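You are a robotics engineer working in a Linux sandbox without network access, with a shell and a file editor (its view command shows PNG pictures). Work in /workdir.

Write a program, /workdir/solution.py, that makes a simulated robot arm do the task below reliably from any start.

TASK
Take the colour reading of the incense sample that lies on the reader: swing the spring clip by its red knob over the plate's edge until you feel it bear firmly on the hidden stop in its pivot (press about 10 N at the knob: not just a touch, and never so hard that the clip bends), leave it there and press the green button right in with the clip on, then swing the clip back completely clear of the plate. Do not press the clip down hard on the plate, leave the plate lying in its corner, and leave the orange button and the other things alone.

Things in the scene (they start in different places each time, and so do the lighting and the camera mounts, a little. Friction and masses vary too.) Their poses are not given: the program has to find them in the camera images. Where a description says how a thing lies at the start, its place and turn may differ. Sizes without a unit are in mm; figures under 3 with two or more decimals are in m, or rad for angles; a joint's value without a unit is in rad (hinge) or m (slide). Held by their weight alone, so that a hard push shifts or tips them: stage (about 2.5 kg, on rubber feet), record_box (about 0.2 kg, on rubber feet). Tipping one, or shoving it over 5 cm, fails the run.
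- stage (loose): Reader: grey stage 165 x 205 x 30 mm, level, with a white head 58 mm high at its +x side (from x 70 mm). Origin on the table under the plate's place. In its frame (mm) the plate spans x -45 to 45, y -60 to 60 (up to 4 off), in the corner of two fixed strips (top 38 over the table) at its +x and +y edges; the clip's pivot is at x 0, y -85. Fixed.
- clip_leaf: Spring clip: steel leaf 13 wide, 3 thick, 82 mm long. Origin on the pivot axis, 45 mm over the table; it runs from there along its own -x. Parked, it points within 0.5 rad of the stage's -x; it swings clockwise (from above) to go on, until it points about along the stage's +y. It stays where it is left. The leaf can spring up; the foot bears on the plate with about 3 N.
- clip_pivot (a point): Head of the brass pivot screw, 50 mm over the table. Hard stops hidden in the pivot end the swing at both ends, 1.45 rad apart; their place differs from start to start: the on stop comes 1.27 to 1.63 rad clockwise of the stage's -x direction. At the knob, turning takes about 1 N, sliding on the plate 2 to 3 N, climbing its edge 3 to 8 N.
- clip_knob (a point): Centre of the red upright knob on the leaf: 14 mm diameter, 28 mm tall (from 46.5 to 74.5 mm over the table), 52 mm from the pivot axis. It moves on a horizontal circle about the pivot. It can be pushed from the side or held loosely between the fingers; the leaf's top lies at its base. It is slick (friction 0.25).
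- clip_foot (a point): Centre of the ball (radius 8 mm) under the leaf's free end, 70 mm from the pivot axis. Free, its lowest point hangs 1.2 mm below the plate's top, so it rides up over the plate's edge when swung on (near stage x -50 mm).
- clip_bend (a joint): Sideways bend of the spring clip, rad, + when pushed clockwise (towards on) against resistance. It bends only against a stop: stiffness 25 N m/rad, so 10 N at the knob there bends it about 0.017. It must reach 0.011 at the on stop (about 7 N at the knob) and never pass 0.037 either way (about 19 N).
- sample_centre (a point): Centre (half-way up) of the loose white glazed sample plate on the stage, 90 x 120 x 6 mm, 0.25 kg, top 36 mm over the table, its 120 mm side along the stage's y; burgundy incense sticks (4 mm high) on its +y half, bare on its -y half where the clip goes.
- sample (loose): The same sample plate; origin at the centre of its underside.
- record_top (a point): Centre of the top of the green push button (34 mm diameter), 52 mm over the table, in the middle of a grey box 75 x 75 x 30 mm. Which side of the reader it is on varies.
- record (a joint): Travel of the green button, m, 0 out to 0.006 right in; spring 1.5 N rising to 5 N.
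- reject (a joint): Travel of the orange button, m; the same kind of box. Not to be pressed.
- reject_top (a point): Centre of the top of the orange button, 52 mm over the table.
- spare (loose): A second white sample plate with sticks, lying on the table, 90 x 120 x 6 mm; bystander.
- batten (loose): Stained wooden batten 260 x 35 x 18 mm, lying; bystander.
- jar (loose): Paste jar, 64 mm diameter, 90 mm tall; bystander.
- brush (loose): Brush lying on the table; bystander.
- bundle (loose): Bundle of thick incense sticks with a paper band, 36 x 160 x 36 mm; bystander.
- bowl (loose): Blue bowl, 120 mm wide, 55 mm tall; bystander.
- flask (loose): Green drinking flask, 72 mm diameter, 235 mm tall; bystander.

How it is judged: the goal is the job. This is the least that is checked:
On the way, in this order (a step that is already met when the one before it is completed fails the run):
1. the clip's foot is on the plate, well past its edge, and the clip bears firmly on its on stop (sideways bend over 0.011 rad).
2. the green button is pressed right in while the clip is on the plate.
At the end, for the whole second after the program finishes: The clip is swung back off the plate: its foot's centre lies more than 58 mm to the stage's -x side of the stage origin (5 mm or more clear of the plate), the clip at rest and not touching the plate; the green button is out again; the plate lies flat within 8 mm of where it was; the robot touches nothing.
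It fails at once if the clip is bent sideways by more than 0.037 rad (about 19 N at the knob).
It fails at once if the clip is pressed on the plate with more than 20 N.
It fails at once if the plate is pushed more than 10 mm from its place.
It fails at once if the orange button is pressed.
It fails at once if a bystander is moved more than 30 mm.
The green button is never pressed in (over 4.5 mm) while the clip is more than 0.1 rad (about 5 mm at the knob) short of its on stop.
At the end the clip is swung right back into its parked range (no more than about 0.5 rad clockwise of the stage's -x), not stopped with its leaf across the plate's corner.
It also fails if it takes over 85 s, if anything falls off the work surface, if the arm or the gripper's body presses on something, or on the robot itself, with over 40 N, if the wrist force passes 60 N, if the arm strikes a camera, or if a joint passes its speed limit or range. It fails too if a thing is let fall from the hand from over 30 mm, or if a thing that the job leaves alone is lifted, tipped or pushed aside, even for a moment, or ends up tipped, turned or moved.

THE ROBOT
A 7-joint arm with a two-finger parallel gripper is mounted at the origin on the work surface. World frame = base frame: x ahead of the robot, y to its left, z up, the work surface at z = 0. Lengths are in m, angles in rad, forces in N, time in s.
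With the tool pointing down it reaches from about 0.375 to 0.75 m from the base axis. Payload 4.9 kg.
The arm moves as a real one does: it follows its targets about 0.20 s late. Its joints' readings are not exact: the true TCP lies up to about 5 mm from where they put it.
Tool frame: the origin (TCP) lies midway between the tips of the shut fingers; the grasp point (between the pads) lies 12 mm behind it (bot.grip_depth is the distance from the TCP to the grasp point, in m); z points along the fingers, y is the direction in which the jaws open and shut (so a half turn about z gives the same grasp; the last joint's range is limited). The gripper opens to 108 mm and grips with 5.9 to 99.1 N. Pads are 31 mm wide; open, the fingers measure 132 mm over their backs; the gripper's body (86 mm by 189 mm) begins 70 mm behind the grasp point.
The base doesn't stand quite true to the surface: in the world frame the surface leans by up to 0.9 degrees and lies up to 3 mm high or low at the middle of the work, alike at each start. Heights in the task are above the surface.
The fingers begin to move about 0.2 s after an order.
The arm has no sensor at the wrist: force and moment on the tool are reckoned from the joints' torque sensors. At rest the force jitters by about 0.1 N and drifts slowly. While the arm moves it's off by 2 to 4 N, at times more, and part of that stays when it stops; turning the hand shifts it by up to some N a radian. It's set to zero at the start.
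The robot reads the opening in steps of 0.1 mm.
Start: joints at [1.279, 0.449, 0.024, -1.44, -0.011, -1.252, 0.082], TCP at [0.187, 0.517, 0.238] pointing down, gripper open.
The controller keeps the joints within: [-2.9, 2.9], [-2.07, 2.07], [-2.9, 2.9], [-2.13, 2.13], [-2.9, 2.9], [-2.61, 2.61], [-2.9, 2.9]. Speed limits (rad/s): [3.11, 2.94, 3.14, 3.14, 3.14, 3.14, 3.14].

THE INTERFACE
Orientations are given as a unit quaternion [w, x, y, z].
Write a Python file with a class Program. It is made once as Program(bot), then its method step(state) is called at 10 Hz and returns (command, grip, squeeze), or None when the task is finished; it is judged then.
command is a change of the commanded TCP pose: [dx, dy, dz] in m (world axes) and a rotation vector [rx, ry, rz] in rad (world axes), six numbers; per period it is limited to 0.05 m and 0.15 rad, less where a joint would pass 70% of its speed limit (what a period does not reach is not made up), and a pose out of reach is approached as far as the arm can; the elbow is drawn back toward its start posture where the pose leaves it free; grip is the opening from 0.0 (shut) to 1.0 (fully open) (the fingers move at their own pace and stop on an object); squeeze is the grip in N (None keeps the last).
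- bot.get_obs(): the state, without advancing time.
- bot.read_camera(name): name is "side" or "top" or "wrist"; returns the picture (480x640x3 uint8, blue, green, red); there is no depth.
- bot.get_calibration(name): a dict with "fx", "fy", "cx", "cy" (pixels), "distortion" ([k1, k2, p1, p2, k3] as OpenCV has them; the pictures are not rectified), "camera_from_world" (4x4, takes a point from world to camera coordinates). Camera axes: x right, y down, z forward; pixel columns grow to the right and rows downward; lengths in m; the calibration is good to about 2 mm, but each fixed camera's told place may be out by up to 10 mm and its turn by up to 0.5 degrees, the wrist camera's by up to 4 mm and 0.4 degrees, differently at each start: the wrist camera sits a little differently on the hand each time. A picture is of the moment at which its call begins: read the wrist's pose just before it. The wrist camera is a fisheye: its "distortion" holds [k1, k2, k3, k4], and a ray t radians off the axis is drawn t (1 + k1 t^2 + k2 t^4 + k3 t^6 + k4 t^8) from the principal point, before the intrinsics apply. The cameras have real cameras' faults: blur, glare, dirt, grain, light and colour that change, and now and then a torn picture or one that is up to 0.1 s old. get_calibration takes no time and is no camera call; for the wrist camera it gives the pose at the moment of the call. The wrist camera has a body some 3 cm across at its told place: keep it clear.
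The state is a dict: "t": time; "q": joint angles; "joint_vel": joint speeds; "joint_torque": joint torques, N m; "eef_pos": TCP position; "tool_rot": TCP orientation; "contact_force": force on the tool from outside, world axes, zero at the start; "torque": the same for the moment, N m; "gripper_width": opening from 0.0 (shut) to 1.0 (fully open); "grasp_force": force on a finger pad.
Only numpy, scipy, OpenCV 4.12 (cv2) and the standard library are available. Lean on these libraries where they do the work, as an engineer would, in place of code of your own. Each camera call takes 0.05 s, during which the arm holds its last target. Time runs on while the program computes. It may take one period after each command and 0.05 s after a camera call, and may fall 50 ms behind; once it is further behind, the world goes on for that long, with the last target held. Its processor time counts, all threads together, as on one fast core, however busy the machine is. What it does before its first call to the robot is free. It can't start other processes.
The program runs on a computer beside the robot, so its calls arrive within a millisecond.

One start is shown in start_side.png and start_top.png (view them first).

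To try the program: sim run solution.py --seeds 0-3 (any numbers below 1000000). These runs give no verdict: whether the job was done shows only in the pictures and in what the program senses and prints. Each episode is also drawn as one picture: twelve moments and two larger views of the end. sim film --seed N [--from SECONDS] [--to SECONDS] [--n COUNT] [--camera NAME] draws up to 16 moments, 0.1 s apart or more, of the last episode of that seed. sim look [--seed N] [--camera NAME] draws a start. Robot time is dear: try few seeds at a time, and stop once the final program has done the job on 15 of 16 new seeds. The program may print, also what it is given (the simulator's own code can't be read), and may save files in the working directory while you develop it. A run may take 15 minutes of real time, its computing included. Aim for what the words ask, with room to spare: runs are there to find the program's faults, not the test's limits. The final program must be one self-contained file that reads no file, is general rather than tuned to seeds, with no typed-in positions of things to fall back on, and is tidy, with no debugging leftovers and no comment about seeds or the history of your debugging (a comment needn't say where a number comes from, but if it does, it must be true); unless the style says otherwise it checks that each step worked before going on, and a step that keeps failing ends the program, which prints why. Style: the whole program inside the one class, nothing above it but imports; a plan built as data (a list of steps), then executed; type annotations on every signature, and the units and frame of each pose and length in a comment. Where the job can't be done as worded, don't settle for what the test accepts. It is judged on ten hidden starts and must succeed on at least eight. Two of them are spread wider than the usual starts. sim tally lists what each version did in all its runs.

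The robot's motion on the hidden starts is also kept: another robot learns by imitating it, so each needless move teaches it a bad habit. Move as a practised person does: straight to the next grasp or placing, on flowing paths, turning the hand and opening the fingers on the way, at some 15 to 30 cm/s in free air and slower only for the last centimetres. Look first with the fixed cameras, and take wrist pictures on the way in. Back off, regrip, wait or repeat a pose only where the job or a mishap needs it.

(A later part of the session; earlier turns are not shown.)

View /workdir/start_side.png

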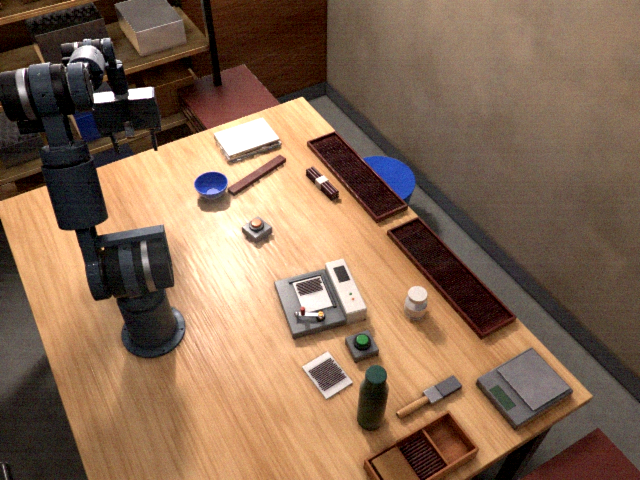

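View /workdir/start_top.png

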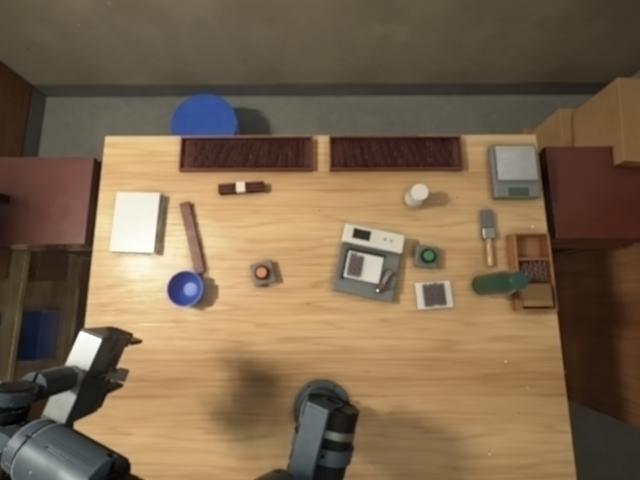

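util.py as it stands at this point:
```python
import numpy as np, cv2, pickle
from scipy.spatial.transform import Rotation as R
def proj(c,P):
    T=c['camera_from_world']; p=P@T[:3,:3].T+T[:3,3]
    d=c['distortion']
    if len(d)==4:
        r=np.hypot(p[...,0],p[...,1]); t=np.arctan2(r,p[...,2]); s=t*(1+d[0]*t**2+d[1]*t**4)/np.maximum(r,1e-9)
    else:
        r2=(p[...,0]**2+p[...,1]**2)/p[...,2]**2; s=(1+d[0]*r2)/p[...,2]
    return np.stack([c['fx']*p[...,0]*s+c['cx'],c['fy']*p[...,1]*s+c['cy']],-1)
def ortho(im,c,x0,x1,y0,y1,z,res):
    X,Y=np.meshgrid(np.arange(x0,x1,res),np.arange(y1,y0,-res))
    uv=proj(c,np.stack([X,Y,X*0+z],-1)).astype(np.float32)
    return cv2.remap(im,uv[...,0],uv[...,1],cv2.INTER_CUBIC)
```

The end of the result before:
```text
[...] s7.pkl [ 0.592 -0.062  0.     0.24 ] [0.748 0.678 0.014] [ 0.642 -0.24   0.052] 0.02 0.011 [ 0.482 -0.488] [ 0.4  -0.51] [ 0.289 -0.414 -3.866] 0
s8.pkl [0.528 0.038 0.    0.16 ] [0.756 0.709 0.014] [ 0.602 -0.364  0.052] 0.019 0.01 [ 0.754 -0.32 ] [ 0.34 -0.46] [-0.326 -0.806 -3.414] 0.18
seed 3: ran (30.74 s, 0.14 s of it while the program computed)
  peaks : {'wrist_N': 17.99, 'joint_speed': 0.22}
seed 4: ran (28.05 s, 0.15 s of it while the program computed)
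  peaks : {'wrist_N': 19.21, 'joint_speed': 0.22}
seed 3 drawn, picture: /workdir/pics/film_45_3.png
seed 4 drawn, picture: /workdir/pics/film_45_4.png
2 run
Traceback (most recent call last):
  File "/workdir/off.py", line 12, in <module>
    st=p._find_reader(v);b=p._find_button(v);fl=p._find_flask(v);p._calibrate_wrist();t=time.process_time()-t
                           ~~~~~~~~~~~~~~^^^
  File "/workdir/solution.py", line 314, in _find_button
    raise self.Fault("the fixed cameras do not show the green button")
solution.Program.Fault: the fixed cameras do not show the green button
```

```bash
cd /workdir; cat > show.py <<'E'
from util import *
import sys
np.set_printoptions(precision=4,suppress=True,linewidth=200)
d=pickle.load(open(f'data/run{sys.argv[1]}.pkl','rb')); ph=[int(c) for c in sys.argv[2] if c.isdigit()]
if 'e' in sys.argv[2]:
    for e in d['ev']: print(round(e[0],2),*e[1:])
for st,tg,p,stage,b,clip in d['log']:
    if p not in ph: continue
    Rz=R.from_euler('z',-tg[3]);f=Rz.apply(st['contact_force']);e=Rz.apply(tg[:3]-st['eef_pos'])*1e3
    print('%d %.2f a%.3f z%.1f/%.1f f %.1f %.1f %.1f e %.2f g%.2f w%.1f'%(p,st['t'],stage[3]-tg[3],(tg[2]-stage[2])*1e3,(st['eef_pos'][2]-stage[2])*1e3,*f,e[1],st['grasp_force'],st['gripper_width']*108))
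E
python3 show.py 3 e246; python3 show.py 4 e24
```

View /workdir/pics/film_45_4.png

```text
0.0 _match_reader (array([ 0.63 , -0.096,  0.   , -0.   ]), 0.6661309003829956)
0.0 _match_reader (array([ 0.628, -0.098,  0.   ,  0.04 ]), 0.7829790711402893)
0.0 _match_reader (array([ 0.63 , -0.096,  0.   , -0.   ]), 0.7397294044494629)
0.0 _match_reader (array([ 0.628, -0.102,  0.   ,  0.04 ]), 0.7519315481185913)
0.0 _find_button [0.454 0.352 0.052]
0.0 _find_flask [ 0.65 -0.14]
0.0 _fit_outlines (array([ 0.0009,  0.0005, -0.0046]), 1.0)
3.09 _match_reader (array([ 0.632, -0.098,  0.   ,  0.04 ]), 0.7023727893829346)
3.09 _fit_outlines (array([ 0.6262, -0.0953, -0.0002,  0.0264]), 0.8)
3.09 _find_clip 0.1450000000000008
3.24 _match_reader (array([ 0.6302, -0.0953,  0.    ,  0.0264]), 0.7118162512779236)
3.24 _fit_outlines (array([ 0.6261, -0.0951, -0.0005,  0.0291]), 0.8)
3.24 _find_clip 0.12000000000000077
3.39 _fit_outlines (array([ 0.6261, -0.0948, -0.0006,  0.0286]), 0.8)
3.39 _find_clip 0.12000000000000076
3.54 _fit_outlines (array([ 0.6262, -0.0945, -0.0006,  0.0276]), 0.8)
3.54 _find_clip 0.11500000000000077
3.69 _fit_outlines (array([ 0.626 , -0.0944, -0.0005,  0.0301]), 0.8)
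3.69 _find_clip 0.11000000000000075
3.84 _fit_outlines (array([ 0.6258, -0.0941, -0.0001,  0.0302]), 0.79)
3.84 _find_clip 0.11000000000000076
3.99 _fit_outlines (array([ 0.6256, -0.0936, -0.0001,  0.0326]), 0.78)
3.99 _find_clip 0.11500000000000077
4.14 _fit_outlines (array([ 0.6256, -0.0934, -0.0002,  0.0356]), 0.79)
4.14 _find_clip 0.11500000000000077
15.69 _find_clip 1.4900000000000022
16.64 _yaw_clear_of_flask -1.45975631445555
18.64 _sight_button None
18.79 _sight_button None
18.94 _sight_button None
19.09 _sight_button None
19.24 _sight_button None
29.29 _find_clip 0.310000000000001
2 4.69 a0.115 z56.0/63.9 f -0.6 -1.7 -2.3 e -0.28 g0.00 w28.0
2 4.79 a0.115 z56.0/59.7 f -0.6 -1.4 -1.3 e -0.15 g0.00 w28.0
2 4.89 a0.115 z56.0/57.3 f -1.3 -0.2 -0.7 e -2.39 g0.00 w28.0
2 4.99 a0.115 z56.0/56.1 f -1.8 -1.1 -2.7 e -3.83 g0.00 w28.0
2 5.09 a0.115 z56.0/55.6 f 1.0 -1.5 -2.0 e -4.27 g0.00 w28.0
2 5.19 a0.173 z56.0/55.8 f 0.6 -0.8 -2.8 e 0.92 g0.00 w28.0
2 5.29 a0.230 z56.0/55.9 f 0.6 -0.5 -3.0 e 4.25 g0.00 w28.0
2 5.39 a0.288 z56.0/56.1 f 0.9 -2.5 -1.9 e 5.76 g0.00 w28.0
2 5.49 a0.346 z56.0/56.5 f 1.5 -2.7 -2.2 e 6.11 g0.00 w28.0
2 5.59 a0.403 z56.0/56.9 f 1.7 -1.1 -2.4 e 6.11 g0.00 w28.0
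2 5.69 a0.461 z56.0/56.8 f 1.9 -2.1 -1.3 e 6.12 g0.00 w28.0
2 5.79 a0.519 z56.0/56.6 f 3.1 -2.3 -1.7 e 6.23 g0.54 w28.0
2 5.89 a0.577 z56.0/56.6 f 0.5 -2.8 -2.9 e 6.55 g0.59 w28.0
2 5.99 a0.634 z56.0/56.6 f 0.6 -3.0 -1.8 e 6.61 g0.63 w28.0
2 6.09 a0.692 z56.0/56.6 f 0.6 -2.4 -1.5 e 6.63 g0.67 w28.0
2 6.19 a0.750 z56.0/56.6 f 1.3 -2.6 -0.8 e 6.67 g0.71 w28.0
2 6.29 a0.807 z56.0/56.5 f 3.5 -3.4 -0.1 e 6.66 g0.75 w28.0
2 6.39 a0.865 z56.0/56.6 f 0.4 -3.3 -1.4 e 6.66 g0.76 w28.0
2 6.49 a0.923 z56.0/56.5 f 0.9 -4.0 -1.4 e 6.64 g0.76 w28.0
2 6.59 a0.980 z56.0/56.5 f 0.8 -2.6 -0.3 e 6.65 g0.76 w28.0
2 6.69 a1.038 z56.0/56.5 f 0.4 -4.4 -0.5 e 6.61 g0.78 w28.0
2 6.79 a1.096 z56.0/56.5 f 0.5 -4.3 -2.0 e 6.57 g0.77 w28.0
2 6.89 a1.153 z56.0/56.5 f 0.5 -3.3 -2.5 e 6.55 g0.78 w28.0
2 6.99 a1.161 z56.0/56.4 f 2.6 -4.5 -0.4 e 4.12 g1.10 w28.0
2 7.09 a1.169 z56.0/56.4 f 3.6 -5.4 0.1 e 2.93 g1.26 w28.0
2 7.19 a1.177 z56.0/56.2 f 3.2 -4.0 -0.6 e 2.08 g1.25 w28.0
2 7.29 a1.184 z56.0/55.5 f 3.4 -5.0 -0.9 e 1.53 g1.30 w28.0
2 7.39 a1.192 z56.0/55.7 f 1.6 -5.7 -1.9 e 1.05 g1.29 w28.0
2 7.49 a1.200 z56.0/55.9 f 2.2 -5.2 -3.9 e 0.67 g1.03 w28.0
2 7.59 a1.207 z56.0/55.9 f 2.7 -4.2 -3.1 e 0.66 g1.02 w28.0
2 7.69 a1.215 z56.0/56.0 f 1.8 -3.5 -2.5 e 0.71 g1.02 w28.0
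2 7.79 a1.223 z56.0/56.0 f 1.0 -3.9 -3.0 e 0.72 g1.04 w28.0
2 7.89 a1.230 z56.0/56.0 f 1.5 -3.9 -3.2 e 0.73 g1.06 w28.0
2 7.99 a1.238 z56.0/56.0 f 0.6 -4.1 -2.8 e 0.73 g1.09 w28.0
2 8.09 a1.246 z56.0/56.0 f 1.2 -4.3 -2.3 e 0.73 g1.11 w28.0
2 8.19 a1.253 z56.0/56.0 f 2.0 -4.7 -3.2 e 0.75 g1.13 w28.0
2 8.29 a1.261 z56.0/56.0 f 1.4 -4.2 -3.0 e 0.74 g1.16 w28.0
2 8.39 a1.269 z56.0/56.0 f 2.1 -4.3 -2.7 e 0.72 g1.16 w28.0
2 8.49 a1.277 z56.0/56.0 f 1.3 -5.1 -3.3 e 0.69 g1.15 w28.0
2 8.59 a1.284 z56.0/56.0 f 0.6 -3.9 -3.7 e 0.71 g1.17 w28.0
2 8.69 a1.292 z56.0/56.0 f 0.3 -4.3 -2.9 e 0.72 g1.18 w28.0
2 8.79 a1.300 z56.0/56.0 f -0.5 -4.3 -2.7 e 0.74 g1.20 w28.0
2 8.89 a1.307 z56.0/56.0 f -0.4 -4.1 -2.6 e 0.71 g1.19 w28.0
2 8.99 a1.315 z56.0/56.1 f -0.1 -3.6 -2.6 e 0.69 g1.20 w28.0
2 9.09 a1.323 z56.0/56.0 f -0.4 -4.1 -2.7 e 0.65 g1.19 w28.0
2 9.19 a1.330 z56.0/56.0 f -0.1 -4.7 -2.3 e 0.63 g1.20 w28.0
2 9.29 a1.338 z56.0/56.1 f -0.0 -5.2 -1.8 e 0.56 g1.20 w28.0
2 9.39 a1.346 z56.0/56.0 f 0.2 -5.6 -2.7 e 0.55 g1.23 w28.0
2 9.49 a1.353 z56.0/56.0 f 0.5 -5.0 -1.3 e 0.55 g1.20 w28.0
2 9.59 a1.361 z56.0/56.0 f 0.8 -4.7 -1.2 e 0.69 g1.16 w28.0
2 9.69 a1.369 z56.0/56.0 f 1.3 -4.4 -0.4 e 0.86 g1.13 w28.0
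2 9.79 a1.377 z56.0/55.9 f 1.9 -4.0 -0.6 e 1.00 g1.06 w28.0
2 9.89 a1.384 z56.0/56.0 f 2.3 -3.8 -0.6 e 0.94 g1.06 w28.0
2 9.99 a1.392 z56.0/55.9 f 1.8 -3.9 0.2 e 0.82 g1.03 w28.0
2 10.09 a1.400 z56.0/56.0 f 1.3 -3.6 -1.1 e 0.76 g1.01 w28.0
2 10.19 a1.407 z56.0/56.0 f 2.1 -3.5 -0.8 e 0.72 g0.99 w28.0
2 10.29 a1.415 z56.0/56.0 f 3.3 -3.5 -1.4 e 0.69 g0.98 w28.0
2 10.39 a1.423 z56.0/56.0 f 2.6 -4.2 -2.8 e 0.70 g0.98 w28.0
2 10.49 a1.430 z56.0/56.0 f 2.0 -5.5 -1.5 e 0.69 g0.98 w28.0
2 10.59 a1.438 z56.0/56.0 f 1.1 -4.7 -2.1 e 0.69 g0.98 w28.0
2 10.69 a1.446 z56.0/56.0 f 2.2 -4.2 -2.7 e 0.72 g0.99 w28.0
2 10.79 a1.453 z56.0/56.0 f 2.2 -3.8 -2.2 e 0.71 g0.99 w28.0
2 10.89 a1.461 z56.0/56.0 f 1.9 -3.9 -1.8 e 0.71 g0.97 w28.0
2 10.99 a1.469 z56.0/56.1 f 1.7 -3.5 -2.3 e 0.67 g0.93 w28.0
2 11.09 a1.477 z56.0/56.1 f 2.1 -3.2 -3.0 e 0.65 g0.90 w28.0
2 11.19 a1.484 z56.0/56.2 f 1.6 -3.3 -2.8 e 0.63 g0.91 w28.0
2 11.29 a1.492 z56.0/56.3 f 2.1 -4.1 -3.9 e 0.61 g0.93 w28.0
2 11.39 a1.500 z56.0/56.4 f 2.3 -4.0 -3.5 e 0.56 g0.93 w28.0
2 11.49 a1.507 z56.0/56.5 f 1.3 -4.6 -5.0 e 0.52 g0.93 w28.0
2 11.59 a1.515 z56.0/56.5 f 1.6 -4.7 -3.8 e 0.51 g0.96 w28.0
2 11.69 a1.523 z56.0/56.5 f 1.4 -4.7 -2.3 e 0.60 g1.14 w28.0
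2 11.79 a1.530 z56.0/56.4 f 2.2 -5.1 -1.7 e 0.62 g1.19 w28.0
2 11.89 a1.538 z56.0/56.3 f 1.8 -4.3 -2.4 e 0.64 g1.13 w28.0
2 11.99 a1.546 z56.0/56.2 f 1.7 -3.5 -1.9 e 0.65 g1.11 w28.0
2 12.09 a1.553 z56.0/56.1 f 2.2 -3.9 -2.0 e 0.68 g1.09 w28.0
2 12.19 a1.561 z56.0/56.1 f 2.1 -3.5 -1.5 e 0.68 g1.10 w28.0
2 12.29 a1.569 z56.0/56.1 f 2.4 -2.9 -1.3 e 0.66 g1.12 w28.0
2 12.39 a1.577 z56.0/56.1 f 2.9 -3.5 -0.4 e 0.68 g1.07 w28.0
2 12.49 a1.584 z56.0/56.0 f 2.2 -4.2 -1.7 e 0.68 g1.03 w28.0
2 12.59 a1.592 z56.0/56.0 f 1.4 -3.3 -2.0 e 0.70 g1.07 w28.0
2 12.69 a1.600 z56.0/56.0 f 2.7 -4.3 -1.5 e 0.70 g1.06 w28.0
2 12.79 a1.607 z56.0/56.0 f 2.4 -4.9 -0.8 e 0.70 g1.02 w28.0
2 12.89 a1.615 z56.0/56.1 f 1.7 -5.0 -1.5 e 0.68 g1.06 w28.0
2 12.99 a1.623 z56.0/56.0 f 2.0 -4.2 -2.2 e 0.71 g1.07 w28.0
2 13.09 a1.630 z56.0/56.0 f 1.4 -4.1 -1.9 e 0.69 g1.04 w28.0
2 13.19 a1.638 z56.0/56.0 f 2.3 -3.9 -1.6 e 0.71 g1.07 w28.0
2 13.29 a1.646 z56.0/56.0 f 2.2 -4.5 -2.3 e 0.70 g1.08 w28.0
2 13.39 a1.653 z56.0/56.0 f 2.0 -3.3 -2.7 e 0.70 g1.06 w28.0
2 13.49 a1.661 z56.0/56.0 f 2.1 -3.5 -1.6 e 0.72 g1.08 w28.0
2 13.59 a1.669 z56.0/56.0 f 2.0 -3.0 -2.6 e 0.71 g1.12 w28.0
2 13.69 a1.677 z56.0/56.0 f 1.4 -2.7 -0.9 e 0.71 g1.10 w28.0
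2 13.79 a1.684 z56.0/56.0 f 2.0 -4.1 -0.1 e 0.69 g1.11 w28.0
2 13.89 a1.692 z56.0/56.0 f 1.6 -3.9 -0.5 e 0.73 g1.11 w28.0
2 13.99 a1.700 z56.0/56.0 f 1.2 -3.6 -0.4 e 0.72 g1.13 w28.0
2 14.09 a1.707 z56.0/56.0 f 0.8 -4.2 -1.2 e 0.70 g1.14 w28.0
2 14.19 a1.715 z56.0/56.0 f 0.8 -3.9 -0.4 e 0.72 g1.15 w28.0
2 14.29 a1.723 z56.0/56.0 f 1.0 -3.7 -1.5 e 0.73 g1.16 w28.0
2 14.39 a1.730 z56.0/56.0 f 2.2 -3.2 -1.2 e 0.73 g1.18 w28.0
2 14.49 a1.738 z56.0/56.0 f 1.2 -4.2 -1.7 e 0.71 g1.23 w28.0
2 14.59 a1.746 z56.0/56.0 f 1.4 -5.7 -1.2 e 0.74 g1.20 w28.0
2 14.69 a1.753 z56.0/56.0 f 0.6 -5.8 -2.3 e 0.71 g1.21 w28.0
2 14.79 a1.753 z56.0/56.0 f 1.8 -5.8 -2.2 e 0.31 g1.21 w28.0
2 14.89 a1.753 z56.0/56.0 f 1.6 -5.2 -1.8 e 0.09 g1.14 w28.0
2 14.99 a1.753 z56.0/55.9 f 1.8 -5.4 -2.0 e -0.06 g1.15 w28.0
2 15.09 a1.753 z56.0/55.8 f 2.6 -5.6 -2.2 e -0.24 g1.17 w28.0
2 15.19 a1.753 z56.0/55.6 f 2.7 -4.3 -2.0 e -0.31 g0.81 w28.0
2 15.29 a1.753 z56.0/55.6 f 2.8 -3.3 -2.5 e -0.20 g0.31 w28.0
2 15.39 a1.753 z56.0/55.8 f 3.1 -3.0 -2.5 e -0.19 g0.25 w28.0
2 15.49 a1.753 z56.0/55.9 f 3.3 -2.6 -3.1 e -0.18 g0.22 w28.0
2 15.59 a1.753 z56.0/56.0 f 3.4 -2.5 -2.9 e -0.18 g0.19 w28.0
2 15.69 a1.753 z56.0/56.0 f 3.2 -2.1 -2.6 e -0.14 g0.15 w28.0
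2 15.84 a1.490 z56.0/55.9 f 2.7 -0.7 -2.1 e -13.61 g0.00 w28.0
2 15.94 a1.490 z56.0/55.1 f 2.7 -1.7 -1.2 e -5.89 g0.00 w28.0
2 16.04 a1.490 z56.0/56.2 f 3.0 -2.6 -3.7 e 0.56 g0.00 w28.0
2 16.14 a1.490 z56.0/56.8 f 3.3 -3.0 -3.0 e 2.76 g0.00 w28.0
2 16.24 a1.490 z56.0/56.8 f 2.3 -2.3 -0.9 e 1.30 g0.00 w28.0
2 16.34 a1.490 z56.0/56.3 f 2.7 -1.6 -1.4 e 0.26 g0.00 w28.0
2 16.44 a1.490 z56.0/55.9 f 2.8 -2.1 -1.1 e 0.11 g0.00 w28.0
2 16.54 a1.490 z56.0/56.0 f 2.6 -2.5 -1.3 e 0.01 g0.00 w28.0
4 19.79 a1.490 z58.0/62.8 f 2.4 -1.3 -2.4 e -0.26 g0.00 w0.4
4 19.89 a1.490 z57.5/59.9 f 1.1 0.8 -0.7 e -0.13 g0.00 w0.4
4 19.99 a1.490 z57.0/58.6 f 0.1 -0.1 -0.1 e -0.13 g0.00 w0.4
4 20.09 a1.490 z56.5/57.9 f 0.5 -1.2 -0.8 e -0.23 g0.00 w0.4
4 20.19 a1.490 z56.0/57.3 f 1.2 -1.5 -0.1 e -0.21 g0.00 w0.4
4 20.29 a1.490 z55.5/56.7 f 1.6 -2.4 -1.1 e -0.17 g0.00 w0.4
4 20.39 a1.490 z55.0/56.1 f 1.1 -2.9 -1.1 e -0.11 g0.00 w0.4
4 20.49 a1.490 z54.5/55.5 f 1.0 -2.2 -2.2 e -0.09 g0.00 w0.4
4 20.59 a1.490 z54.0/55.1 f 1.3 -2.0 -0.5 e -0.10 g0.75 w0.4
4 20.69 a1.490 z53.5/54.6 f 1.4 -2.4 0.2 e -0.10 g0.88 w0.4
4 20.79 a1.490 z53.0/54.1 f 1.9 -2.6 0.0 e -0.10 g1.03 w0.4
4 20.89 a1.490 z52.5/53.6 f 2.0 -2.0 0.4 e -0.13 g1.18 w0.4
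4 20.99 a1.490 z52.0/53.1 f 1.8 -1.9 0.4 e -0.12 g1.33 w0.4
4 21.09 a1.490 z51.5/52.6 f 2.0 -2.1 1.0 e -0.13 g1.47 w0.4
4 21.19 a1.490 z51.0/52.1 f 1.9 -2.2 1.9 e -0.15 g1.62 w0.4
4 21.29 a1.490 z50.5/51.6 f 2.6 -2.4 3.0 e -0.15 g1.76 w0.4
4 21.39 a1.490 z50.0/51.1 f 3.2 -1.6 2.8 e -0.17 g1.91 w0.4
4 21.49 a1.490 z49.5/50.6 f 2.9 -1.4 3.0 e -0.16 g2.05 w0.4
4 21.59 a1.490 z49.0/50.1 f 3.2 -1.7 3.1 e -0.15 g2.20 w0.4
4 21.69 a1.490 z48.5/49.6 f 3.0 -1.5 3.4 e -0.17 g2.34 w0.4
4 21.79 a1.490 z48.0/49.2 f 2.8 -2.0 10.5 e -0.23 g5.45 w0.4
4 21.89 a1.490 z48.0/49.1 f 3.1 -2.8 13.6 e -0.22 g7.04 w0.4
4 21.99 a1.490 z48.0/49.1 f 3.1 -3.2 15.8 e -0.23 g8.16 w0.4
4 22.09 a1.490 z48.0/49.0 f 2.9 -3.2 16.5 e -0.24 g8.55 w0.4
4 22.19 a1.490 z48.0/49.0 f 2.9 -3.0 17.2 e -0.22 g8.82 w0.4
4 22.29 a1.490 z48.0/49.0 f 2.8 -2.8 17.3 e -0.22 g8.86 w0.4
6 25.29 a1.490 z56.0/60.5 f 1.3 -0.6 -2.3 e -0.31 g0.00 w28.0
6 25.39 a1.490 z56.0/57.8 f 2.2 -1.8 -2.3 e -0.14 g0.00 w28.0
6 25.49 a1.490 z56.0/56.9 f 2.5 -1.2 -1.8 e 2.12 g0.00 w28.0
6 25.59 a1.490 z56.0/56.4 f 2.8 -1.5 -2.5 e 3.76 g0.00 w28.0
6 25.69 a1.490 z56.0/56.3 f 3.6 -1.7 -1.3 e 4.01 g0.00 w28.0
6 25.79 a1.490 z56.0/56.1 f 2.0 -1.7 -1.6 e 1.87 g0.00 w28.0
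6 25.89 a1.420 z56.0/55.8 f 2.3 -0.9 -1.3 e -2.85 g0.00 w28.0
6 25.99 a1.350 z56.0/55.2 f 1.8 -1.7 -4.6 e -5.28 g0.00 w28.0
6 26.09 a1.280 z56.0/54.9 f 0.9 -1.0 -2.8 e -6.10 g0.00 w28.0
6 26.19 a1.210 z56.0/55.1 f 2.5 -1.6 -1.8 e -6.54 g0.00 w28.0
6 26.29 a1.140 z56.0/55.3 f 2.0 -2.0 -3.2 e -6.68 g0.00 w28.0
6 26.39 a1.070 z56.0/55.4 f 4.1 -0.3 -1.8 e -6.85 g0.92 w28.0
6 26.49 a1.000 z56.0/55.5 f 1.7 0.1 -4.1 e -7.40 g0.95 w28.0
6 26.59 a0.930 z56.0/55.6 f 3.1 -0.4 -1.4 e -7.44 g0.96 w28.0
6 26.69 a0.860 z56.0/55.5 f 2.9 -0.4 -3.7 e -7.44 g0.96 w28.0
6 26.79 a0.790 z56.0/55.6 f 2.6 -1.9 -2.9 e -7.45 g0.97 w28.0
6 26.89 a0.720 z56.0/55.6 f 3.5 -0.9 -1.3 e -7.48 g0.96 w28.0
6 26.99 a0.650 z56.0/55.6 f 2.5 0.8 -2.6 e -7.47 g0.96 w28.0
6 27.09 a0.580 z56.0/55.6 f 2.3 -1.0 -2.7 e -7.50 g0.97 w28.0
6 27.19 a0.510 z56.0/55.6 f 3.1 -1.1 -3.0 e -7.53 g0.95 w28.0
6 27.29 a0.440 z56.0/55.5 f 1.0 -2.0 -3.4 e -7.37 g0.61 w28.0
6 27.39 a0.370 z56.0/55.4 f 1.0 -0.4 -3.2 e -7.29 g0.59 w28.0
6 27.49 a0.300 z56.0/55.5 f -0.1 -0.3 -2.3 e -7.27 g0.59 w28.0
6 27.59 a0.230 z56.0/55.5 f 1.2 -1.5 -3.5 e -7.27 g0.58 w28.0
6 27.69 a0.160 z56.0/55.5 f 0.7 -2.2 -2.7 e -7.23 g0.57 w28.0
6 27.79 a0.160 z56.0/55.5 f -0.3 -2.5 -2.9 e -3.83 g0.54 w28.0
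6 27.89 a0.160 z56.0/55.5 f 1.3 -3.3 -1.4 e -3.86 g0.52 w28.0
6 27.99 a0.160 z56.0/55.6 f 0.6 -1.9 -2.2 e -4.45 g0.54 w28.0
6 28.09 a0.160 z56.0/56.1 f -1.5 -1.1 -2.5 e -4.21 g0.64 w28.0
6 28.19 a0.160 z63.0/56.5 f -0.1 -1.6 -2.6 e -1.87 g0.59 w28.0
6 28.29 a0.160 z70.0/58.4 f 1.2 -1.5 -3.4 e -0.63 g0.50 w28.0
6 28.39 a0.160 z77.0/63.6 f 0.9 -0.1 -3.8 e -0.26 g0.49 w28.0
6 28.49 a0.160 z84.0/70.7 f -0.7 -0.6 -2.5 e -0.18 g0.48 w28.0
6 28.59 a0.160 z91.0/78.0 f 0.9 -1.4 -3.0 e -0.03 g0.00 w28.0
6 28.69 a0.160 z98.0/85.1 f 0.1 -0.9 -1.9 e 0.26 g0.00 w28.0
6 28.79 a0.160 z105.0/92.0 f 0.4 -1.3 -2.1 e 0.23 g0.00 w28.0
6 28.89 a0.160 z112.0/98.9 f 1.3 -2.0 -3.3 e 0.12 g0.00 w28.0
6 28.99 a0.160 z112.0/105.6 f 0.6 -2.9 -0.8 e 0.12 g0.00 w28.0
6 29.09 a0.160 z112.0/110.0 f -0.0 -2.0 -1.9 e 0.11 g0.00 w28.0
6 29.19 a0.160 z112.0/111.3 f -0.6 -0.7 -2.7 e 0.05 g0.00 w28.0
6 29.29 a0.160 z112.0/112.0 f -1.5 -1.3 -2.5 e 0.02 g0.00 w28.0
0.0 _match_reader (array([ 0.598,  0.072,  0.   , -0.24 ]), 0.6719176173210144)
0.0 _match_reader (array([ 0.596,  0.074,  0.   , -0.24 ]), 0.7158852815628052)
0.0 _match_reader (array([ 0.598,  0.08 ,  0.   , -0.24 ]), 0.6643572449684143)
0.0 _match_reader (array([ 0.596,  0.078,  0.   , -0.24 ]), 0.7068598866462708)
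0.0 _find_button [ 0.658 -0.188  0.052]
0.0 _find_flask [ 0.36 -0.55]
0.0 _fit_outlines (array([0.0013, 0.0007, 0.0003]), 0.9875)
2.7 _match_reader (array([ 0.608,  0.07 ,  0.   , -0.24 ]), 0.6342759728431702)
2.7 _fit_outlines (array([ 0.6069,  0.0747,  0.0001, -0.2709]), 0.8)
2.7 _find_clip 0.28000000000000097
2.85 _match_reader (array([ 0.6109,  0.0707,  0.    , -0.2709]), 0.6483896374702454)
2.85 _fit_outlines (array([ 0.6067,  0.0751,  0.0002, -0.2684]), 0.8)
2.85 _find_clip 0.2850000000000009
3.0 _fit_outlines (array([ 0.6069,  0.0755,  0.0004, -0.2686]), 0.8)
3.0 _find_clip 0.28000000000000097
3.15 _fit_outlines (array([ 0.6068,  0.0758,  0.0005, -0.268 ]), 0.8)
3.15 _find_clip 0.2800000000000009
3.3 _fit_outlines (array([ 0.6066,  0.0763,  0.0008, -0.2676]), 0.8)
3.3 _find_clip 0.2800000000000009
3.45 _fit_outlines (array([ 0.6061,  0.0766,  0.0011, -0.2673]), 0.78)
3.45 _find_clip 0.2850000000000009
3.6 _fit_outlines (array([ 0.6061,  0.0768,  0.001 , -0.2668]), 0.76)
3.6 _find_clip 0.29000000000000087
15.05 _find_clip 1.490000000000002
16.0 _yaw_clear_of_flask -1.7575697760699966
17.2 _sight_button [ 0.67 -0.19]
17.35 _sight_button [ 0.67  -0.189]
17.5 _sight_button [ 0.669  -0.1905]
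17.65 _sight_button [ 0.669 -0.19 ]
26.6 _find_clip 0.305000000000001
2 4.25 a0.280 z56.0/60.1 f 1.6 4.7 0.4 e -0.07 g0.00 w28.0
2 4.35 a0.280 z56.0/57.6 f 1.5 3.7 0.7 e 0.01 g0.00 w28.0
2 4.45 a0.280 z56.0/56.1 f 0.4 4.9 0.1 e -2.12 g0.00 w28.0
2 4.55 a0.280 z56.0/55.6 f 0.5 5.2 -0.2 e -3.57 g0.00 w28.0
2 4.65 a0.280 z56.0/55.9 f 0.5 5.4 0.2 e -4.11 g0.00 w28.0
2 4.75 a0.338 z56.0/56.1 f -0.2 5.0 1.2 e 0.89 g0.00 w28.0
2 4.85 a0.395 z56.0/56.3 f -0.2 4.4 0.5 e 4.11 g0.00 w28.0
2 4.95 a0.453 z56.0/56.6 f -1.3 4.7 0.1 e 5.38 g0.00 w28.0
2 5.05 a0.511 z56.0/56.7 f -1.4 5.5 -0.1 e 5.70 g0.00 w28.0
2 5.15 a0.568 z56.0/56.6 f -2.3 5.4 -1.1 e 5.82 g0.00 w28.0
2 5.25 a0.626 z56.0/56.6 f -1.2 4.1 0.8 e 5.83 g0.00 w28.0
2 5.35 a0.684 z56.0/56.6 f -0.9 3.4 -1.1 e 5.85 g0.52 w28.0
2 5.45 a0.742 z56.0/56.5 f -1.2 4.6 0.2 e 6.16 g0.54 w28.0
2 5.55 a0.799 z56.0/56.5 f -2.3 3.2 0.3 e 6.17 g0.57 w28.0
2 5.65 a0.857 z56.0/56.5 f -1.6 2.7 -0.7 e 6.14 g0.59 w28.0
2 5.75 a0.915 z56.0/56.5 f -3.7 2.9 0.1 e 6.13 g0.61 w28.0
2 5.85 a0.972 z56.0/56.5 f -1.8 4.0 0.9 e 6.10 g0.63 w28.0
2 5.95 a1.030 z56.0/56.5 f -2.3 1.9 0.4 e 6.10 g0.63 w28.0
2 6.05 a1.088 z56.0/56.5 f -3.8 4.7 -0.6 e 6.07 g0.66 w28.0
2 6.15 a1.145 z56.0/56.5 f -2.1 3.4 -0.8 e 6.05 g0.67 w28.0
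2 6.25 a1.153 z56.0/56.4 f -4.0 4.2 3.1 e 3.56 g0.68 w28.0
2 6.35 a1.161 z56.0/56.4 f 0.1 2.2 2.1 e 2.21 g0.85 w28.0
2 6.45 a1.168 z56.0/56.1 f -2.4 2.4 1.4 e 1.72 g0.88 w28.0
2 6.55 a1.176 z56.0/55.5 f -2.4 2.2 1.9 e 1.57 g0.90 w28.0
2 6.65 a1.184 z56.0/55.6 f -1.2 2.5 1.3 e 1.41 g0.92 w28.0
2 6.75 a1.192 z56.0/55.9 f -1.7 4.3 0.4 e 0.97 g0.93 w28.0
2 6.85 a1.199 z56.0/56.1 f -2.6 4.4 0.0 e 0.56 g0.93 w28.0
2 6.95 a1.207 z56.0/56.1 f -2.3 3.9 0.6 e 0.63 g0.98 w28.0
2 7.05 a1.215 z56.0/56.1 f -2.6 3.3 0.7 e 0.65 g1.03 w28.0
2 7.15 a1.222 z56.0/56.1 f -2.3 3.8 1.2 e 0.65 g1.04 w28.0
2 7.25 a1.230 z56.0/56.1 f -3.2 4.4 1.3 e 0.64 g1.02 w28.0
2 7.35 a1.238 z56.0/56.1 f -4.1 4.6 1.3 e 0.66 g0.99 w28.0
2 7.45 a1.245 z56.0/56.1 f -3.8 3.9 0.5 e 0.64 g0.97 w28.0
2 7.55 a1.253 z56.0/56.1 f -4.2 3.3 0.6 e 0.67 g0.98 w28.0
2 7.65 a1.261 z56.0/56.0 f -4.0 2.7 -0.6 e 0.68 g0.98 w28.0
2 7.75 a1.268 z56.0/56.0 f -4.5 3.3 -0.9 e 0.69 g1.00 w28.0
2 7.85 a1.276 z56.0/56.0 f -4.5 4.4 -1.0 e 0.69 g0.96 w28.0
2 7.95 a1.284 z56.0/56.0 f -5.7 4.1 -0.2 e 0.70 g0.98 w28.0
2 8.05 a1.292 z56.0/56.1 f -5.8 4.0 -0.5 e 0.68 g1.00 w28.0
2 8.15 a1.299 z56.0/56.0 f -5.5 4.0 -0.6 e 0.70 g0.96 w28.0
2 8.25 a1.307 z56.0/56.0 f -6.4 4.2 0.2 e 0.70 g0.99 w28.0
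2 8.35 a1.315 z56.0/56.0 f -6.2 3.4 0.4 e 0.68 g0.97 w28.0
2 8.45 a1.322 z56.0/56.0 f -6.0 3.1 -0.3 e 0.72 g0.95 w28.0
2 8.55 a1.330 z56.0/55.9 f -5.5 4.0 -0.3 e 0.76 g0.95 w28.0
2 8.65 a1.338 z56.0/55.9 f -3.8 3.5 0.3 e 0.81 g0.96 w28.0
2 8.75 a1.345 z56.0/55.9 f -3.1 2.9 -0.2 e 0.85 g0.97 w28.0
2 8.85 a1.353 z56.0/55.8 f -2.2 2.6 -0.1 e 0.95 g0.92 w28.0
2 8.95 a1.361 z56.0/55.9 f -2.2 3.0 0.6 e 0.87 g0.88 w28.0
2 9.05 a1.368 z56.0/55.9 f -2.4 2.7 -0.3 e 0.79 g0.83 w28.0
2 9.15 a1.376 z56.0/55.9 f -4.0 3.3 0.5 e 0.77 g0.80 w28.0
2 9.25 a1.384 z56.0/55.9 f -4.0 2.8 0.4 e 0.76 g0.78 w28.0
2 9.35 a1.392 z56.0/55.9 f -3.3 2.1 -0.0 e 0.75 g0.78 w28.0
2 9.45 a1.399 z56.0/56.0 f -3.4 2.4 1.0 e 0.73 g0.78 w28.0
2 9.55 a1.407 z56.0/56.0 f -3.8 2.6 0.7 e 0.72 g0.79 w28.0
2 9.65 a1.415 z56.0/56.0 f -3.3 4.3 0.5 e 0.72 g0.79 w28.0
2 9.75 a1.422 z56.0/56.0 f -3.1 3.7 -0.7 e 0.72 g0.79 w28.0
2 9.85 a1.430 z56.0/56.0 f -3.4 4.1 -0.8 e 0.71 g0.80 w28.0
2 9.95 a1.438 z56.0/56.0 f -3.9 3.4 -0.5 e 0.70 g0.80 w28.0
2 10.05 a1.445 z56.0/56.0 f -4.7 2.4 -1.4 e 0.70 g0.81 w28.0
2 10.15 a1.453 z56.0/56.0 f -4.0 2.3 -0.3 e 0.74 g0.82 w28.0
2 10.25 a1.461 z56.0/56.0 f -4.7 2.0 -0.7 e 0.73 g0.82 w28.0
2 10.35 a1.468 z56.0/56.0 f -4.4 1.5 -0.1 e 0.71 g0.83 w28.0
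2 10.45 a1.476 z56.0/56.1 f -4.0 0.8 0.2 e 0.68 g0.83 w28.0
2 10.55 a1.484 z56.0/56.1 f -4.6 1.1 0.4 e 0.67 g0.84 w28.0
2 10.65 a1.492 z56.0/56.2 f -4.6 1.6 -0.2 e 0.63 g0.83 w28.0
2 10.75 a1.499 z56.0/56.3 f -4.8 0.5 -1.0 e 0.62 g0.83 w28.0
2 10.85 a1.507 z56.0/56.4 f -4.5 0.9 -0.4 e 0.59 g0.82 w28.0
2 10.95 a1.515 z56.0/56.4 f -6.1 1.4 -0.5 e 0.54 g0.82 w28.0
2 11.05 a1.522 z56.0/56.5 f -5.4 2.0 -0.0 e 0.50 g0.81 w28.0
2 11.15 a1.530 z56.0/56.5 f -5.4 1.3 0.9 e 0.54 g0.90 w28.0
2 11.25 a1.538 z56.0/56.4 f -5.8 0.5 1.6 e 0.57 g0.97 w28.0
2 11.35 a1.545 z56.0/56.2 f -5.3 0.6 2.0 e 0.62 g0.96 w28.0
2 11.45 a1.553 z56.0/56.1 f -6.0 0.7 2.1 e 0.67 g0.95 w28.0
2 11.55 a1.561 z56.0/56.1 f -5.5 1.0 1.2 e 0.68 g0.97 w28.0
2 11.65 a1.568 z56.0/56.1 f -6.1 1.8 0.6 e 0.68 g0.98 w28.0
2 11.75 a1.576 z56.0/56.1 f -5.7 2.7 0.9 e 0.69 g0.94 w28.0
2 11.85 a1.584 z56.0/56.0 f -5.6 2.8 1.1 e 0.70 g0.94 w28.0
2 11.95 a1.592 z56.0/56.0 f -5.6 2.4 1.1 e 0.71 g0.96 w28.0
2 12.05 a1.599 z56.0/56.0 f -5.5 2.8 0.9 e 0.71 g0.94 w28.0
2 12.15 a1.607 z56.0/56.0 f -6.2 2.7 0.6 e 0.70 g0.94 w28.0
2 12.25 a1.615 z56.0/56.0 f -6.7 2.4 0.4 e 0.70 g0.98 w28.0
2 12.35 a1.622 z56.0/56.0 f -6.2 2.3 1.9 e 0.71 g0.94 w28.0
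2 12.45 a1.630 z56.0/56.0 f -6.6 2.0 0.8 e 0.72 g0.96 w28.0
2 12.55 a1.638 z56.0/56.0 f -6.7 2.2 0.8 e 0.68 g0.97 w28.0
2 12.65 a1.645 z56.0/56.0 f -6.9 1.6 1.6 e 0.74 g0.96 w28.0
2 12.75 a1.653 z56.0/56.0 f -5.6 1.5 1.5 e 0.71 g0.99 w28.0
2 12.85 a1.661 z56.0/56.0 f -5.0 1.8 1.1 e 0.71 g0.96 w28.0
2 12.95 a1.668 z56.0/56.0 f -5.0 0.8 1.9 e 0.71 g1.00 w28.0
2 13.05 a1.676 z56.0/56.0 f -5.3 0.4 1.3 e 0.69 g0.97 w28.0
2 13.15 a1.684 z56.0/56.0 f -5.8 0.6 2.1 e 0.71 g1.00 w28.0
2 13.25 a1.692 z56.0/56.0 f -6.1 1.3 2.6 e 0.73 g1.00 w28.0
2 13.35 a1.699 z56.0/56.0 f -6.9 0.9 2.8 e 0.73 g0.99 w28.0
2 13.45 a1.707 z56.0/56.0 f -6.7 0.8 1.8 e 0.71 g1.02 w28.0
2 13.55 a1.715 z56.0/56.0 f -6.0 1.0 1.1 e 0.71 g1.02 w28.0
2 13.65 a1.722 z56.0/56.0 f -7.3 0.8 1.7 e 0.73 g1.00 w28.0
2 13.75 a1.730 z56.0/56.0 f -6.9 1.3 1.0 e 0.71 g1.01 w28.0
2 13.85 a1.738 z56.0/56.0 f -7.0 1.6 1.0 e 0.73 g1.02 w28.0
2 13.95 a1.745 z56.0/56.0 f -6.8 1.6 0.8 e 0.73 g1.02 w28.0
2 14.05 a1.753 z56.0/56.0 f -6.4 1.7 1.8 e 0.73 g1.03 w28.0
2 14.15 a1.753 z56.0/56.0 f -6.0 1.8 1.5 e 0.33 g1.03 w28.0
2 14.25 a1.753 z56.0/56.0 f -6.9 1.6 0.7 e 0.10 g1.02 w28.0
2 14.35 a1.753 z56.0/55.9 f -6.6 1.4 0.8 e -0.08 g0.96 w28.0
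2 14.45 a1.753 z56.0/55.7 f -6.5 1.6 0.9 e -0.28 g0.98 w28.0
2 14.55 a1.753 z56.0/55.6 f -7.0 2.5 0.6 e -0.25 g0.54 w28.0
2 14.65 a1.753 z56.0/55.7 f -7.0 3.1 0.4 e -0.14 g0.25 w28.0
2 14.75 a1.753 z56.0/55.8 f -6.5 3.3 0.1 e -0.15 g0.23 w28.0
2 14.85 a1.753 z56.0/56.0 f -6.3 3.2 0.4 e -0.15 g0.20 w28.0
2 14.95 a1.753 z56.0/56.0 f -6.1 3.6 0.3 e -0.16 g0.17 w28.0
2 15.05 a1.753 z56.0/56.1 f -5.8 3.9 0.3 e -0.13 g0.14 w28.0
2 15.20 a1.490 z56.0/55.9 f -4.6 6.4 1.0 e -13.63 g0.00 w28.0
2 15.30 a1.490 z56.0/55.2 f -4.4 4.7 -1.3 e -5.96 g0.00 w28.0
2 15.40 a1.490 z56.0/56.2 f -4.5 2.1 1.5 e 0.82 g0.00 w28.0
2 15.50 a1.490 z56.0/56.7 f -4.0 4.0 -0.3 e 2.73 g0.00 w28.0
2 15.60 a1.490 z56.0/56.7 f -4.3 4.5 1.1 e 1.27 g0.00 w28.0
2 15.70 a1.490 z56.0/56.3 f -4.2 4.3 1.1 e 0.26 g0.00 w28.0
2 15.80 a1.490 z56.0/56.0 f -4.5 4.1 1.7 e 0.11 g0.00 w28.0
2 15.90 a1.490 z56.0/56.0 f -4.1 4.1 1.8 e 0.03 g0.00 w28.0
4 18.20 a1.490 z58.0/63.8 f -2.4 4.9 0.3 e -0.12 g0.00 w0.4
4 18.30 a1.490 z57.5/60.5 f -2.8 4.9 -1.1 e 0.00 g0.00 w0.4
4 18.40 a1.490 z57.0/58.9 f -3.1 6.1 -0.3 e -0.06 g0.00 w0.4
4 18.50 a1.490 z56.5/58.0 f -3.4 5.4 -0.1 e -0.18 g0.00 w0.4
4 18.60 a1.490 z56.0/57.4 f -2.9 5.3 -0.4 e -0.19 g0.00 w0.4
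4 18.70 a1.490 z55.5/56.7 f -3.0 4.2 -0.2 e -0.13 g0.17 w0.4
4 18.80 a1.490 z55.0/56.3 f -3.8 3.9 1.7 e -0.19 g0.78 w0.4
4 18.90 a1.490 z54.5/55.8 f -3.2 4.1 2.5 e -0.19 g0.93 w0.4
4 19.00 a1.490 z54.0/55.2 f -3.3 4.1 2.8 e -0.18 g1.09 w0.4
4 19.10 a1.490 z53.5/54.7 f -3.2 4.3 2.5 e -0.18 g1.25 w0.4
4 19.20 a1.490 z53.0/54.2 f -3.8 4.3 2.7 e -0.21 g1.40 w0.4
4 19.30 a1.490 z52.5/53.6 f -4.0 4.6 2.7 e -0.20 g1.55 w0.4
4 19.40 a1.490 z52.0/53.1 f -4.0 4.4 3.8 e -0.19 g1.69 w0.4
4 19.50 a1.490 z51.5/52.6 f -4.4 4.6 4.4 e -0.19 g1.84 w0.4
4 19.60 a1.490 z51.0/52.1 f -5.2 4.6 4.3 e -0.18 g1.98 w0.4
4 19.70 a1.490 z50.5/51.6 f -5.1 4.8 5.0 e -0.21 g2.13 w0.4
4 19.80 a1.490 z50.0/51.1 f -5.2 4.1 5.0 e -0.21 g2.27 w0.4
4 19.90 a1.490 z49.5/50.6 f -5.8 3.8 7.2 e -0.21 g3.18 w0.4
4 20.00 a1.490 z49.0/50.5 f -6.5 2.5 10.8 e -0.26 g4.97 w0.4
4 20.10 a1.490 z49.0/50.5 f -6.7 1.7 13.6 e -0.30 g6.49 w0.4
4 20.20 a1.490 z49.0/50.4 f -6.8 1.1 15.5 e -0.29 g7.37 w0.4
4 20.30 a1.490 z49.0/50.4 f -6.9 0.9 16.6 e -0.32 g7.93 w0.4
4 20.40 a1.490 z49.0/50.4 f -7.2 0.8 17.4 e -0.32 g8.36 w0.4
4 20.50 a1.490 z49.0/50.4 f -7.4 0.6 18.4 e -0.35 g8.78 w0.4
```

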